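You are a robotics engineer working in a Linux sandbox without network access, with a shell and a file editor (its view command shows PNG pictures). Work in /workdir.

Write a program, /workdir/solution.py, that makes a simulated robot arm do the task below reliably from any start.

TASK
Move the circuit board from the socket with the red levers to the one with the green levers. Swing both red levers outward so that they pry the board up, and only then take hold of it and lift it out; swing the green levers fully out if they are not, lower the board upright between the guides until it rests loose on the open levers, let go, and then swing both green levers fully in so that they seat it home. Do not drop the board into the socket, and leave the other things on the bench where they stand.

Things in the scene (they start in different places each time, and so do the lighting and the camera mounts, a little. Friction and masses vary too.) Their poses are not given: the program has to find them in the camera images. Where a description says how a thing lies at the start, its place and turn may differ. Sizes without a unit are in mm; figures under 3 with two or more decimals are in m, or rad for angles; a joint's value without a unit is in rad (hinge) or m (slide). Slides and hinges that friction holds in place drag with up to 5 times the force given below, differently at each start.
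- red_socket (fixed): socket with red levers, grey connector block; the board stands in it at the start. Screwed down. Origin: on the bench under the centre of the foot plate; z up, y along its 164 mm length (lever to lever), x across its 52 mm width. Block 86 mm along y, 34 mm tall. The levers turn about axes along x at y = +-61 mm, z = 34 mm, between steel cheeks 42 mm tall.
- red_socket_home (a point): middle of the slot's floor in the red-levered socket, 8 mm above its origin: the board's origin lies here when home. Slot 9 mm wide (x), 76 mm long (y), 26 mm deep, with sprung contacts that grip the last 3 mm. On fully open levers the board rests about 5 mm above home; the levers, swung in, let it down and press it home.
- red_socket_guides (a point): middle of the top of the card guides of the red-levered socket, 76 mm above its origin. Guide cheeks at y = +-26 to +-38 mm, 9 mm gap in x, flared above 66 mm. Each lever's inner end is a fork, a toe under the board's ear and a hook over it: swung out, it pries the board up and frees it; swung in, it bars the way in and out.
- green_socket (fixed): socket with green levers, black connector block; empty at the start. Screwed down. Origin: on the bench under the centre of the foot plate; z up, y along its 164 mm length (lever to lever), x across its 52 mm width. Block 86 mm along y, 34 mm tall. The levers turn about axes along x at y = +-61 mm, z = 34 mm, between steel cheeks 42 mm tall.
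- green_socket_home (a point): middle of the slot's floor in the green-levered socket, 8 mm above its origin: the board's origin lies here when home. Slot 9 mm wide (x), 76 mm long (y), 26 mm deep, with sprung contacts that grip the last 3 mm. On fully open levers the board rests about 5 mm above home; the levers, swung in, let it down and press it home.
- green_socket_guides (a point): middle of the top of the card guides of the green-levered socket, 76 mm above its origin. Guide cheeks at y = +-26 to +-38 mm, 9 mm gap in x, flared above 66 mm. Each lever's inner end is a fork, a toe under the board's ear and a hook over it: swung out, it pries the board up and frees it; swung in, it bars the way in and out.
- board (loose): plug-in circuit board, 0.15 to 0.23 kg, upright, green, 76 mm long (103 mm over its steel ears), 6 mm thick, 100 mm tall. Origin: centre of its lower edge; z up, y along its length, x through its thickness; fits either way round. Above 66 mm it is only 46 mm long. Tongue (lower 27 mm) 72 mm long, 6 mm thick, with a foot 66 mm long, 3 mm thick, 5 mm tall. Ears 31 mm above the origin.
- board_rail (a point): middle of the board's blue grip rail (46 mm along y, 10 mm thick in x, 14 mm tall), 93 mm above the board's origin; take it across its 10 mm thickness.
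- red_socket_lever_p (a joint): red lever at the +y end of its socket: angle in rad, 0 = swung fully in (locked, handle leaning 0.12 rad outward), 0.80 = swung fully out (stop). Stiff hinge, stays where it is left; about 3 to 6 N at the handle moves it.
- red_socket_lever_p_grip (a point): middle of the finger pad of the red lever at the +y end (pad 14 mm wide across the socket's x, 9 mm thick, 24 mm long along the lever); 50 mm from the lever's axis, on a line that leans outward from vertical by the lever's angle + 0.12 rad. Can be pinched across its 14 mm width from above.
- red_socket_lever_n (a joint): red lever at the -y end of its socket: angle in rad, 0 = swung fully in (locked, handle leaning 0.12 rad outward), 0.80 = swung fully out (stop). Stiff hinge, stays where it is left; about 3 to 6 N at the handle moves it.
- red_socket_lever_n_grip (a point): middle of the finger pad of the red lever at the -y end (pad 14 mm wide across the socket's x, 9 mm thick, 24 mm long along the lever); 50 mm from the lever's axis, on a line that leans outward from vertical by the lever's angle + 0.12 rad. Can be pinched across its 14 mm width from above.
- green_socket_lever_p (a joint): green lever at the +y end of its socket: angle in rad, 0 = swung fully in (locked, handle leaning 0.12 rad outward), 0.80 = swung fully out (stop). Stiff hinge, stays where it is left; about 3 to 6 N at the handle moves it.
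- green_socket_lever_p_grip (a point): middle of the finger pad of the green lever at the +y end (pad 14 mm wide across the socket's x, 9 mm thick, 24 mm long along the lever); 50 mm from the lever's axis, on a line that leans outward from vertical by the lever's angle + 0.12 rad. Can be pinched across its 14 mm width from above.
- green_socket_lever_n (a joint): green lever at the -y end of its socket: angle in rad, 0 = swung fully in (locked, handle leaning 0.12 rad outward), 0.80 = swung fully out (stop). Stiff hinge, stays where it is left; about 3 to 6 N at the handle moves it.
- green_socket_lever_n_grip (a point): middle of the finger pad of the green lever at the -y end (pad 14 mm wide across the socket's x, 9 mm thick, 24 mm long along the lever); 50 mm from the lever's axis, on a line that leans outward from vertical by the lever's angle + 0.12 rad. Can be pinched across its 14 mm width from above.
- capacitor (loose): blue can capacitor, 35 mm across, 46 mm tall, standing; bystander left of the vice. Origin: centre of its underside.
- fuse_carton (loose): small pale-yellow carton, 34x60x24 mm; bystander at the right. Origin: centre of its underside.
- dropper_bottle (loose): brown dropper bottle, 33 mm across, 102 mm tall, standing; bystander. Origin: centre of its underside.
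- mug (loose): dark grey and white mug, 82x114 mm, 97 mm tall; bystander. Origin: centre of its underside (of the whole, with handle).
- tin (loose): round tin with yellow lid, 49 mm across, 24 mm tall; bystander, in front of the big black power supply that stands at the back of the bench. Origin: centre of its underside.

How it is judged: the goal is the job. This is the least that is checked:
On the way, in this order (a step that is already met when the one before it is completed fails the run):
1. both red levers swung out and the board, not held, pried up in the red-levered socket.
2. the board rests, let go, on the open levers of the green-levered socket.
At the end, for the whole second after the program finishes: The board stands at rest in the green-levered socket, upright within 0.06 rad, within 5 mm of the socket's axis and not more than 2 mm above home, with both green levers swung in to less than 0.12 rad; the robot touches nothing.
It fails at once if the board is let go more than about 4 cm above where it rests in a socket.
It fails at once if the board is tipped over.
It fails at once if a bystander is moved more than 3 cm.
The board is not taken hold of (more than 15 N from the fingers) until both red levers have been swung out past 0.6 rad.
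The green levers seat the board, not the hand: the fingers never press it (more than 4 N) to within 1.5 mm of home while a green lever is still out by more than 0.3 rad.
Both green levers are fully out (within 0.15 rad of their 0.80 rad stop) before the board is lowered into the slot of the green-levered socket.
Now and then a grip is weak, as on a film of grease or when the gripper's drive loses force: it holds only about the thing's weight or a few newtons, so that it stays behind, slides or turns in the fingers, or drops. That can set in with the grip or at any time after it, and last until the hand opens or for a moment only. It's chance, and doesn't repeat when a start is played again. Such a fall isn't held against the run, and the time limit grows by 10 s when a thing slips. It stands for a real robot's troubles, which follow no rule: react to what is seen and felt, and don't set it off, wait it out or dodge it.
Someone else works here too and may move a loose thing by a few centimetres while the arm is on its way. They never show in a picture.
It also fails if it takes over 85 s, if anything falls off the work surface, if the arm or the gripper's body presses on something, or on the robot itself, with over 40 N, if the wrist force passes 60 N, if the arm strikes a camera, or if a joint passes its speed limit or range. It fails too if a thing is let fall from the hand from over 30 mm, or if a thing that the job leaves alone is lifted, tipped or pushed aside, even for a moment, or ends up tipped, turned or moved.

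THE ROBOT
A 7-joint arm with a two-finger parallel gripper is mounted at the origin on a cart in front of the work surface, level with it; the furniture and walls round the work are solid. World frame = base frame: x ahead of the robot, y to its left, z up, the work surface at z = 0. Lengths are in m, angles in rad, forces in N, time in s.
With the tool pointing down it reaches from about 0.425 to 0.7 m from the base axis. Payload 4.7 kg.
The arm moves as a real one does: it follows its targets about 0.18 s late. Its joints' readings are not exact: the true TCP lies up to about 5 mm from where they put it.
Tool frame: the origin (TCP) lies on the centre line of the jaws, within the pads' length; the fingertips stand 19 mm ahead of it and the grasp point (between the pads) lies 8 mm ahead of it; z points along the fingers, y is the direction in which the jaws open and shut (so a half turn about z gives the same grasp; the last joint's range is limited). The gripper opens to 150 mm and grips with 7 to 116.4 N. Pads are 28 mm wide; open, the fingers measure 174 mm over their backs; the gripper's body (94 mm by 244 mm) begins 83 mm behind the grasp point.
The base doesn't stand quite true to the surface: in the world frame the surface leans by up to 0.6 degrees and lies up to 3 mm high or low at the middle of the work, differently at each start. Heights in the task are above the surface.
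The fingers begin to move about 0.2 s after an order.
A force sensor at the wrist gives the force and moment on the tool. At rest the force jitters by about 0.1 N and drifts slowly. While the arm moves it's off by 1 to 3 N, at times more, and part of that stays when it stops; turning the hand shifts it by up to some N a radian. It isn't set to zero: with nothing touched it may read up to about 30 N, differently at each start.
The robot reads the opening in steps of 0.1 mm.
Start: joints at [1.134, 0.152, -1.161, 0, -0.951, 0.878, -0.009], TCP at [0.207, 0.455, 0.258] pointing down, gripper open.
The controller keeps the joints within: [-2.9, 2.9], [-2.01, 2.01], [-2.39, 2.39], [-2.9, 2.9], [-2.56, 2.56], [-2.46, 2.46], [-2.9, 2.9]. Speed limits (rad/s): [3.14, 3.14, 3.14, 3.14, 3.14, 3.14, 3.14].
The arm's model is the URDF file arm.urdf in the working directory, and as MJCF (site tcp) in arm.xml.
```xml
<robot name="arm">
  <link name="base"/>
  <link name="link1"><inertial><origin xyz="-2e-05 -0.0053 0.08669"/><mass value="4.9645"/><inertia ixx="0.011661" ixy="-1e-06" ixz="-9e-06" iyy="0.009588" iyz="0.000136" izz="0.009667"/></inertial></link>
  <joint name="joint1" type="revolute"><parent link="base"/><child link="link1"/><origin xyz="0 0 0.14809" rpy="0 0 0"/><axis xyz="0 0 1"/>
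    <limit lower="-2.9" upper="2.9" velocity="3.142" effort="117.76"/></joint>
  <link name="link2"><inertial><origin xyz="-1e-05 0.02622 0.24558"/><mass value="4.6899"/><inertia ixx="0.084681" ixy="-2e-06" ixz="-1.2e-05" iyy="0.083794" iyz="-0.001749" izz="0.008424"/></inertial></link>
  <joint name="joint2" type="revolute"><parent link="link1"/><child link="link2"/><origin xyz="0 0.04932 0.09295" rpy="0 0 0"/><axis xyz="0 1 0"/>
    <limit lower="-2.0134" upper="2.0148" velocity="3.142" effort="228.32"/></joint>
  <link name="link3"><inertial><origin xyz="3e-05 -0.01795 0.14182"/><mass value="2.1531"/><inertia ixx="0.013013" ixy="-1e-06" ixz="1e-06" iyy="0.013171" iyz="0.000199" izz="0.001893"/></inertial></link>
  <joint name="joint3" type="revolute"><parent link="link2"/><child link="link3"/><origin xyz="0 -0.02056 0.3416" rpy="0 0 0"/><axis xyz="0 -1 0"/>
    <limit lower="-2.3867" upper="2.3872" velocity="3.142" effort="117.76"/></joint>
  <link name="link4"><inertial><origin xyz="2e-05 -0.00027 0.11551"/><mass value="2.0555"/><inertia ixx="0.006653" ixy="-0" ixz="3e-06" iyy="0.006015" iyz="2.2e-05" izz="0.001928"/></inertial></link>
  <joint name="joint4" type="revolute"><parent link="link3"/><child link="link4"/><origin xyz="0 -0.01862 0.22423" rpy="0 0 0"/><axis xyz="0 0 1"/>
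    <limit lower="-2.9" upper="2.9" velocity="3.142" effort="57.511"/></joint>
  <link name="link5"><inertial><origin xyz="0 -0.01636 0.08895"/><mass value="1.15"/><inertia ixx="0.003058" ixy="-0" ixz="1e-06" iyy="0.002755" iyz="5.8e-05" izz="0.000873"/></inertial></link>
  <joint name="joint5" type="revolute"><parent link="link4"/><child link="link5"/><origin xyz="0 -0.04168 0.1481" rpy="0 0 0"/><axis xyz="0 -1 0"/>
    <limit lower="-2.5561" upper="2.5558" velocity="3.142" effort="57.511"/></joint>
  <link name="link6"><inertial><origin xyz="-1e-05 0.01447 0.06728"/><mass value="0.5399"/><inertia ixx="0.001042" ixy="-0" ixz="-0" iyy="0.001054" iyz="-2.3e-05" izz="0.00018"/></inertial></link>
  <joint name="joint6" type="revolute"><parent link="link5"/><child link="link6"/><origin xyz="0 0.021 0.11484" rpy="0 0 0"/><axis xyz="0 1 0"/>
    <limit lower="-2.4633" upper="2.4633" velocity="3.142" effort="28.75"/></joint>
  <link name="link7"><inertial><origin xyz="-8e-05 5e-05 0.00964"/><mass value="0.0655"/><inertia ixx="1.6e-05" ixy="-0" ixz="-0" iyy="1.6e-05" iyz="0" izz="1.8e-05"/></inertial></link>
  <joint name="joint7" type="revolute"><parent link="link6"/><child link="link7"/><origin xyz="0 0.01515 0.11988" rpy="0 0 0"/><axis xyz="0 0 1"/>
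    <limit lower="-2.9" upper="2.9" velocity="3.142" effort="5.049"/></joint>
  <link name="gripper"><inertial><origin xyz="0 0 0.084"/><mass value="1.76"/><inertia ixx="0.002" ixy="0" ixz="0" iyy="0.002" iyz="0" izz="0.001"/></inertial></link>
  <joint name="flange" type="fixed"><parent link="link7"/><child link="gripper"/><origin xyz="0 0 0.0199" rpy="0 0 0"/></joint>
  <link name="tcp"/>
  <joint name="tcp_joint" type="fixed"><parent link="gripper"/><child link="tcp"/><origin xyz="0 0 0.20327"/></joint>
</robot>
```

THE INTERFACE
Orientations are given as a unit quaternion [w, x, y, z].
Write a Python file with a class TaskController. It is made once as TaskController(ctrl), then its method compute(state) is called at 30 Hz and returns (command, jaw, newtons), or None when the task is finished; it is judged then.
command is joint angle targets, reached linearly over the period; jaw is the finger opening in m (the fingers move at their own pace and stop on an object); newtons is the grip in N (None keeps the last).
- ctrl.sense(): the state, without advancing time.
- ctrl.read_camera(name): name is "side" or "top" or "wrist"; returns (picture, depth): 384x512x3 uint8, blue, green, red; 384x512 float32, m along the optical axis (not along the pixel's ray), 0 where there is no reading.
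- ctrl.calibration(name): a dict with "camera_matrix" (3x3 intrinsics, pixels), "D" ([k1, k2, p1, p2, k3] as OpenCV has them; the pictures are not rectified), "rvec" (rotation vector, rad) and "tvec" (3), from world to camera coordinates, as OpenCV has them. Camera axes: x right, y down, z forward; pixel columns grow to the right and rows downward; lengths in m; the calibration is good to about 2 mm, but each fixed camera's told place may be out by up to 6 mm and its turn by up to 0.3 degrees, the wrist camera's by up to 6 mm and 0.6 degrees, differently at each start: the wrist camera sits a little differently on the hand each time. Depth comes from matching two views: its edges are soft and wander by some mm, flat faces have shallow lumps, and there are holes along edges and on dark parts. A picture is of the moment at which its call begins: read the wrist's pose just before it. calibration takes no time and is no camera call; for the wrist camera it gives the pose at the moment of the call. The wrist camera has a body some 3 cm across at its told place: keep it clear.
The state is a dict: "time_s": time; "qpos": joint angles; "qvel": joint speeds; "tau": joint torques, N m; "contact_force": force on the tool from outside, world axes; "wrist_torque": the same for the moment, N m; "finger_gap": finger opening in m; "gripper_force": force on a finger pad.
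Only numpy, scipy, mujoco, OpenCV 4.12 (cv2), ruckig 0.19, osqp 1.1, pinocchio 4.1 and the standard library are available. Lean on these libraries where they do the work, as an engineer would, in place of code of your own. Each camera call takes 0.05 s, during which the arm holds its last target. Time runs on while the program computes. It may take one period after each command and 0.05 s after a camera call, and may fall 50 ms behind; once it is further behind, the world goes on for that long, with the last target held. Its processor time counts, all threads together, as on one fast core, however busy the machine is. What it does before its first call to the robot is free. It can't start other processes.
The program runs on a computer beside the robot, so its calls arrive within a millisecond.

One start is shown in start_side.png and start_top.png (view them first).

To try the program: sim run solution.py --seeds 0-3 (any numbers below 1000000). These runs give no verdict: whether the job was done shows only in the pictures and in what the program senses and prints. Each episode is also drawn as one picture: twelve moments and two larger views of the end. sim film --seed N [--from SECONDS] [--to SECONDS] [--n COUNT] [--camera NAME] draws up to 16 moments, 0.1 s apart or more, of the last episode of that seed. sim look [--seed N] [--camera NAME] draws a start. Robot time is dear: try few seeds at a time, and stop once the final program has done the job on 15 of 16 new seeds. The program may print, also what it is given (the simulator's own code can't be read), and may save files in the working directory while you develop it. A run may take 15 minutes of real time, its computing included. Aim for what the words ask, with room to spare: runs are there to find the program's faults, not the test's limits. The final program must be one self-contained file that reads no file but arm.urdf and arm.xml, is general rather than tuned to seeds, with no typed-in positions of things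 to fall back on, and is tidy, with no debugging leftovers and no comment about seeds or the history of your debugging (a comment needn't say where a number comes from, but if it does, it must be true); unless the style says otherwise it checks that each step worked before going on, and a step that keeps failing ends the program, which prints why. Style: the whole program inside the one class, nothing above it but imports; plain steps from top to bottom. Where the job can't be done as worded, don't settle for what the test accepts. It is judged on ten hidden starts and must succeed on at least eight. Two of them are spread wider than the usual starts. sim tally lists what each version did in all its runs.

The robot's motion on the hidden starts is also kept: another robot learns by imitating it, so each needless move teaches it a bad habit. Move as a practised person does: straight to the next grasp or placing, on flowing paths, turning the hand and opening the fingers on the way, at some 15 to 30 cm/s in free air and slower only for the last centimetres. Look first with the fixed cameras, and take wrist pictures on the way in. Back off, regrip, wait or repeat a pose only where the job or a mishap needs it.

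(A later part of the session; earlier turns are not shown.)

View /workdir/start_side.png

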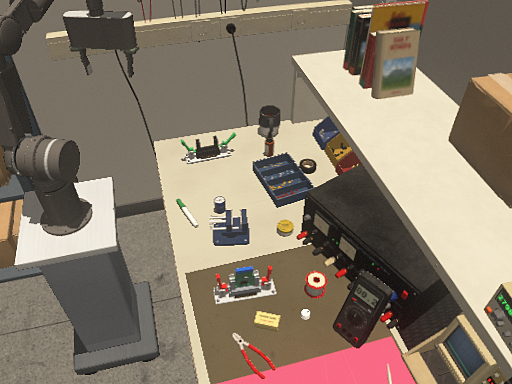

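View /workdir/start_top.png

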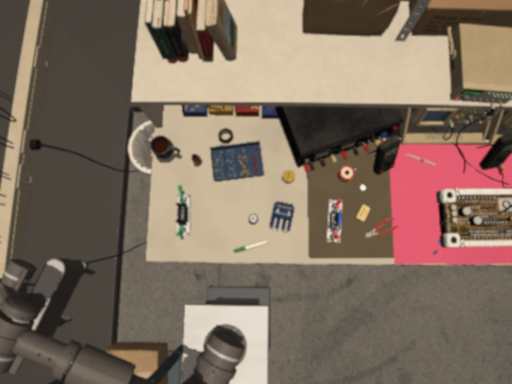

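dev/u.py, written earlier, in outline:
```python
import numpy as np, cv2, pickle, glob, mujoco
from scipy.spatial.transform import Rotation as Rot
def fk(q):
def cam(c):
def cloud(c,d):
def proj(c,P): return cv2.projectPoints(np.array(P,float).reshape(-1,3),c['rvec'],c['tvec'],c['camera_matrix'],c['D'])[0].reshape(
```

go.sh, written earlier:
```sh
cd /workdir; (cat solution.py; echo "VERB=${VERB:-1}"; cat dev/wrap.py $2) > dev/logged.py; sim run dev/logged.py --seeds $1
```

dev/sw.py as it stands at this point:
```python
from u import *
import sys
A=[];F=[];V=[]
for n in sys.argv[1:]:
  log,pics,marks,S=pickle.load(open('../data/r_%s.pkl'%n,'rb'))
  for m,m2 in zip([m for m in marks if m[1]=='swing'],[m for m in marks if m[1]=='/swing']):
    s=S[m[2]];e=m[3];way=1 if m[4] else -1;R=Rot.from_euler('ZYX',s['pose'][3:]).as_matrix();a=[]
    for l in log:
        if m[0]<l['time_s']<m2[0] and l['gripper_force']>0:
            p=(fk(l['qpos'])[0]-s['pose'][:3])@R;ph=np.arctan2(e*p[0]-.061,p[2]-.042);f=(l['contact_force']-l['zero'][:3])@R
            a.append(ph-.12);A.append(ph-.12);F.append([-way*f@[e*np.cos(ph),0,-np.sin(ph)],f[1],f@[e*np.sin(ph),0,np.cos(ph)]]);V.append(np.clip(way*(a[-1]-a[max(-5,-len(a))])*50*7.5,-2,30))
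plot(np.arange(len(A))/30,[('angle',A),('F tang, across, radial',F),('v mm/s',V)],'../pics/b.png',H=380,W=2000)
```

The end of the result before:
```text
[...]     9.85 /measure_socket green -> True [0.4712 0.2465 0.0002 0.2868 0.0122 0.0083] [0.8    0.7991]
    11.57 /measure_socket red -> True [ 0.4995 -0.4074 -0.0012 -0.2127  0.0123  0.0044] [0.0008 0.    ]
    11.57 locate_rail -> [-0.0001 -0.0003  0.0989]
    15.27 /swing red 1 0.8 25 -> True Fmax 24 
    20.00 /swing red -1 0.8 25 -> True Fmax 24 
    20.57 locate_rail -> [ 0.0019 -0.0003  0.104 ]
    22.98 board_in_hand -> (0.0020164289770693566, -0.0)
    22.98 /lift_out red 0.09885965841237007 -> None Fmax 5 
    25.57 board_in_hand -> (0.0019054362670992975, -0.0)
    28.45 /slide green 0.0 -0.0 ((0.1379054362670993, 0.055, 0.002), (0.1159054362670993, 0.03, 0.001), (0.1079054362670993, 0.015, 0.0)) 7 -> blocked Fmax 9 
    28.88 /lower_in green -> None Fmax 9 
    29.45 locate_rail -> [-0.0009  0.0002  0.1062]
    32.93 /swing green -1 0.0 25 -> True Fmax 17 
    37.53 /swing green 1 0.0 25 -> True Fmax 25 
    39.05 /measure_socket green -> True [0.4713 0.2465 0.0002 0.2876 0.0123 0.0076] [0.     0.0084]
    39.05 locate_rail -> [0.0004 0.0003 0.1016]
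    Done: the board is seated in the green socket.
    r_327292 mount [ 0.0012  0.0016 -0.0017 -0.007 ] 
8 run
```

```bash
cd /workdir/dev; cat > sp.py <<'E'
from u import *
import sys
log,pics,marks,S=pickle.load(open('../data/r_%s.pkl'%sys.argv[1],'rb'));t=np.array([l['time_s'] for l in log]);P=np.array([fk(l['qpos'])[0] for l in log])
plot(t,[('xy',P[:,:2]),('z',P[:,2]),('speed',np.linalg.norm(np.gradient(P,t,axis=0),axis=1)),('gap,N',[[min(l['finger_gap'],.04)*1e3,l['gripper_force']] for l in log]),('dt',np.diff(t,prepend=0))],'../pics/b.png',W=2000)
print([(round(l['time_s'],2),round(l['gripper_force'])) for l in log if 24<l['time_s']<28 and l['gripper_force']<50])
E
python3 sp.py 305933
cat > inject.py <<'E'
Logged=TaskController
class TaskController(Logged):
    """fault injection, development only"""
    fired=0;loose=False
    def mode(s): return MODES['%06d'%int(abs(s.pics[0]['origin'][0])*1e6)]
    def lower_in(s,k):
        m=s.mode()
        if k.colour=='green':
            s.lowering=True
            if 'off' in m: k.pose=k.pose+np.r_[s.turn(k.pose)@m['off'],0,0,0]
        return (yield from super().lower_in(k))
    def lead(s,k,e,stop):
        s.leadt=s.state['time_s'];s.leadk=(k.colour,e,stop)
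        r=yield from super().lead(k,e,stop);s.leadk=None;return r
    def compute(s,st):
        r=super().compute(st)
        if r is None: return r
        m=s.mode();z=s.hand_pose()[2]
        if r[1]>0: s.loose=False
        if getattr(s,'leadk',None) in m.get('lev',[]) and st['time_s']>s.leadt+.6: m['lev'].remove(s.leadk);s.loose=True;print('inject lever')
        if m.get('lift') and r[2]==60 and r[1]==0 and z>.115: m['lift']=0;s.loose=True;print('inject lift')
        if m.get('low') and getattr(s,'lowering',0) and z<.14: m['low']=0;s.loose=True;print('inject low')
        return (r[0],.018,r[2]) if s.loose else r
MODES={'348835':dict(off=[.005,0,0],lev=[('red',-1,.8)]),'314134':dict(off=[-.004,.004,0],lift=1),'327292':dict(low=1,lev=[('green',1,0.)])}
E
(bash go.sh 113-114 dev/inject.py; bash go.sh 118 dev/inject.py) | grep -v -e coarse | sed 's/((.*))//'
```

View /workdir/pics/b.png

```text
[(25.43, 25), (25.47, 15), (25.5, 13)]
seed 113: ran (47.0 s)
  peaks (forces smoothed over 0.04 s; joint_speed as a share of its limit): {'wrist_N': 28.84, 'joint_speed': 0.25}
  printed:
    3.47 /measure_socket green -> True [ 0.4836 -0.3362  0.0024 -0.2422  0.0084 -0.0135] [0.3605 0.517 ]
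    6.83 /swing green 1 0.8 25 -> True Fmax 26 
    10.70 /swing green -1 0.8 25 -> True Fmax 18 
    11.88 /measure_socket green -> True [ 0.4839 -0.3364  0.0025 -0.2409  0.0071 -0.0133] [0.7868 0.7862]
    12.97 /measure_socket red -> True [ 0.5255  0.1283  0.0013  0.0674  0.009  -0.0013] [0.009  0.0092]
    12.97 locate_rail -> [-0.0001 -0.0004  0.1013]
    16.93 /swing red 1 0.8 25 -> True Fmax 31 
    inject lever
    20.67 /swing red -1 0.8 25 -> False Fmax 17 
    22.05 /measure_socket red -> True [ 0.5254  0.1284  0.0012  0.0667  0.009  -0.0015] [0.8    0.1583]
    26.32 /swing red -1 0.8 33 -> True Fmax 27 
    26.85 locate_rail -> [-0.0008 -0.0004  0.1067]
    28.33 /slide red -0.0007842542246592245 0.0  -18 -> weak Fmax 2 
    28.57 /slide red -0.0007842542246592245 0.0 [(0.11, 0.022, 0.0)] 6 -> free Fmax 1 WEAK@28.43
    30.57 /slide red -0.0007842542246592245 0.0  -18 -> free Fmax 6 
    30.57 board_in_hand -> (-0.0004779894899090975, -0.0)
    30.57 /lift_out red 0.10134828746478389 -> None Fmax 6 WEAK@28.43
    32.48 board_in_hand -> (-0.00023441690260309067, -0.0)
    35.43 /slide green 0.0 -0.0  7 -> free Fmax 7 
    35.90 /lower_in green -> None Fmax 7 
    36.47 locate_rail -> [-0.0012 -0.0004  0.1043]
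    39.95 /swing green -1 0.0 25 -> True Fmax 15 
    44.18 /swing green 1 0.0 25 -> True Fmax 18 
    45.70 /measure_socket green -> True [ 0.484  -0.3366  0.0025 -0.2434  0.008  -0.0133] [0. 0.]
    45.70 locate_rail -> [ 0.0019 -0.0013  0.1001]
    Done: the board is seated in the green socket.
    r_348835 mount [-0.0006  0.005   0.0017 -0.0038] 
seed 114: ran (43.82 s)
  peaks (forces smoothed over 0.04 s; joint_speed as a share of its limit): {'wrist_N': 28.33, 'joint_speed': 0.33}
  printed:
    1.97 /measure_socket green -> True [ 0.5199  0.2101 -0.0056 -0.0042  0.0018 -0.0058] [0.1854 0.335 ]
    5.87 /swing green 1 0.8 25 -> True Fmax 30 
    10.20 /swing green -1 0.8 25 -> True Fmax 23 
    11.38 /measure_socket green -> True [ 0.522   0.2125 -0.0052 -0.0034  0.0014 -0.0034] [0.8 0.8]
    12.97 /measure_socket red -> True [ 0.5241 -0.3735 -0.0002  0.1278 -0.0012 -0.01  ] [0.0044 0.    ]
    12.97 locate_rail -> [-0.0001 -0.0007  0.0991]
    16.70 /swing red 1 0.8 25 -> True Fmax 23 
    21.23 /swing red -1 0.8 25 -> True Fmax 23 
    21.77 locate_rail -> [ 0.0014 -0.0004  0.1049]
    inject lift
    23.92 /slide red 0.0014493666817612535 0.0  -18 -> weak Fmax 5 
    23.95 /slide red 0.0014493666817612535 0.0 [(0.11, 0.022, 0.0)] 6 -> lost
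    26.55 /slide red 0.0014493666817612535 0.0  -18 -> free Fmax 6 
    26.55 board_in_hand -> (0.0024381468468479273, -0.0)
    26.55 /lift_out red 0.09906353804286966 -> None Fmax 6 
    28.90 board_in_hand -> (0.001676076570211571, -0.0)
    31.75 /slide green 0.0 -0.0  7 -> blocked Fmax 13 
    32.18 /lower_in green -> None Fmax 13 
    32.75 locate_rail -> [-0.0001 -0.0047  0.1065]
    36.30 /swing green -1 0.0 25 -> True Fmax 18 WEAK@33.97
    41.00 /swing green 1 0.0 25 -> True Fmax 25 
    42.52 /measure_socket green -> True [ 0.522   0.2123 -0.0053 -0.0038  0.001  -0.0035] [0.     0.0071]
    42.52 locate_rail -> [ 0.0003 -0.0002  0.1017]
    Done: the board is seated in the green socket.
    r_314134 mount [-0.0005 -0.0011 -0.0032  0.0019] 
seed 113 drawn, picture: /workdir/pics/film_49_113.png
seed 114 drawn, picture: /workdir/pics/film_49_114.png
2 run
seed 118: ran (44.3 s)
  peaks (forces smoothed over 0.04 s; joint_speed as a share of its limit): {'wrist_N': 31.5, 'joint_speed': 0.39}
  printed:
    1.73 /measure_socket green -> True [ 0.4692  0.2436 -0.0002  0.285   0.0126  0.0052] [0.7132 0.664 ]
    5.07 /swing green 1 0.8 25 -> True Fmax 32 
    8.67 /swing green -1 0.8 25 -> True Fmax 20 
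    9.85 /measure_socket green -> True [0.4712 0.2465 0.0002 0.2868 0.0122 0.0083] [0.8    0.7991]
    11.57 /measure_socket red -> True [ 0.4995 -0.4074 -0.0012 -0.2127  0.0123  0.0044] [0.0008 0.    ]
    11.57 locate_rail -> [-0.0001 -0.0003  0.0989]
    15.27 /swing red 1 0.8 25 -> True Fmax 24 
    20.00 /swing red -1 0.8 25 -> True Fmax 24 
    20.57 locate_rail -> [ 0.0019 -0.0003  0.104 ]
    22.98 /slide red 0.0018720451607651541 0.0  -18 -> free Fmax 5 
    22.98 board_in_hand -> (0.0020164289770693566, -0.0)
    22.98 /lift_out red 0.09885965841237007 -> None Fmax 5 
    25.57 board_in_hand -> (0.0019054362670992975, -0.0)
    inject low
    27.48 /slide green 0.0 -0.0  7 -> weak Fmax 3 
    27.52 /slide green 0.0 -0.0 [(0.1089054362670993, 0.022, 0.0)] 6 -> lost
    27.78 /lower_in green -> None Fmax 7 
    28.35 locate_rail -> [-0.0038  0.0007  0.1066]
    31.83 /swing green -1 0.0 25 -> True Fmax 18 
    inject lever
    35.57 /swing green 1 0.0 25 -> False Fmax 20 WEAK@34.73
    37.12 /measure_socket green -> True [0.4708 0.2464 0.0002 0.2861 0.0121 0.0079] [0.4648 0.    ]
    41.48 /swing green 1 0.0 33 -> True Fmax 31 
    43.00 /measure_socket green -> True [0.4714 0.2465 0.0002 0.2874 0.0119 0.0079] [0.     0.0075]
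    43.00 locate_rail -> [-0.0008 -0.0011  0.1016]
    Done: the board is seated in the green socket.
    r_327292 mount [ 0.0012  0.0016 -0.0017 -0.007 ] 
seed 118 drawn, picture: /workdir/pics/film_50_118.png
1 run
```

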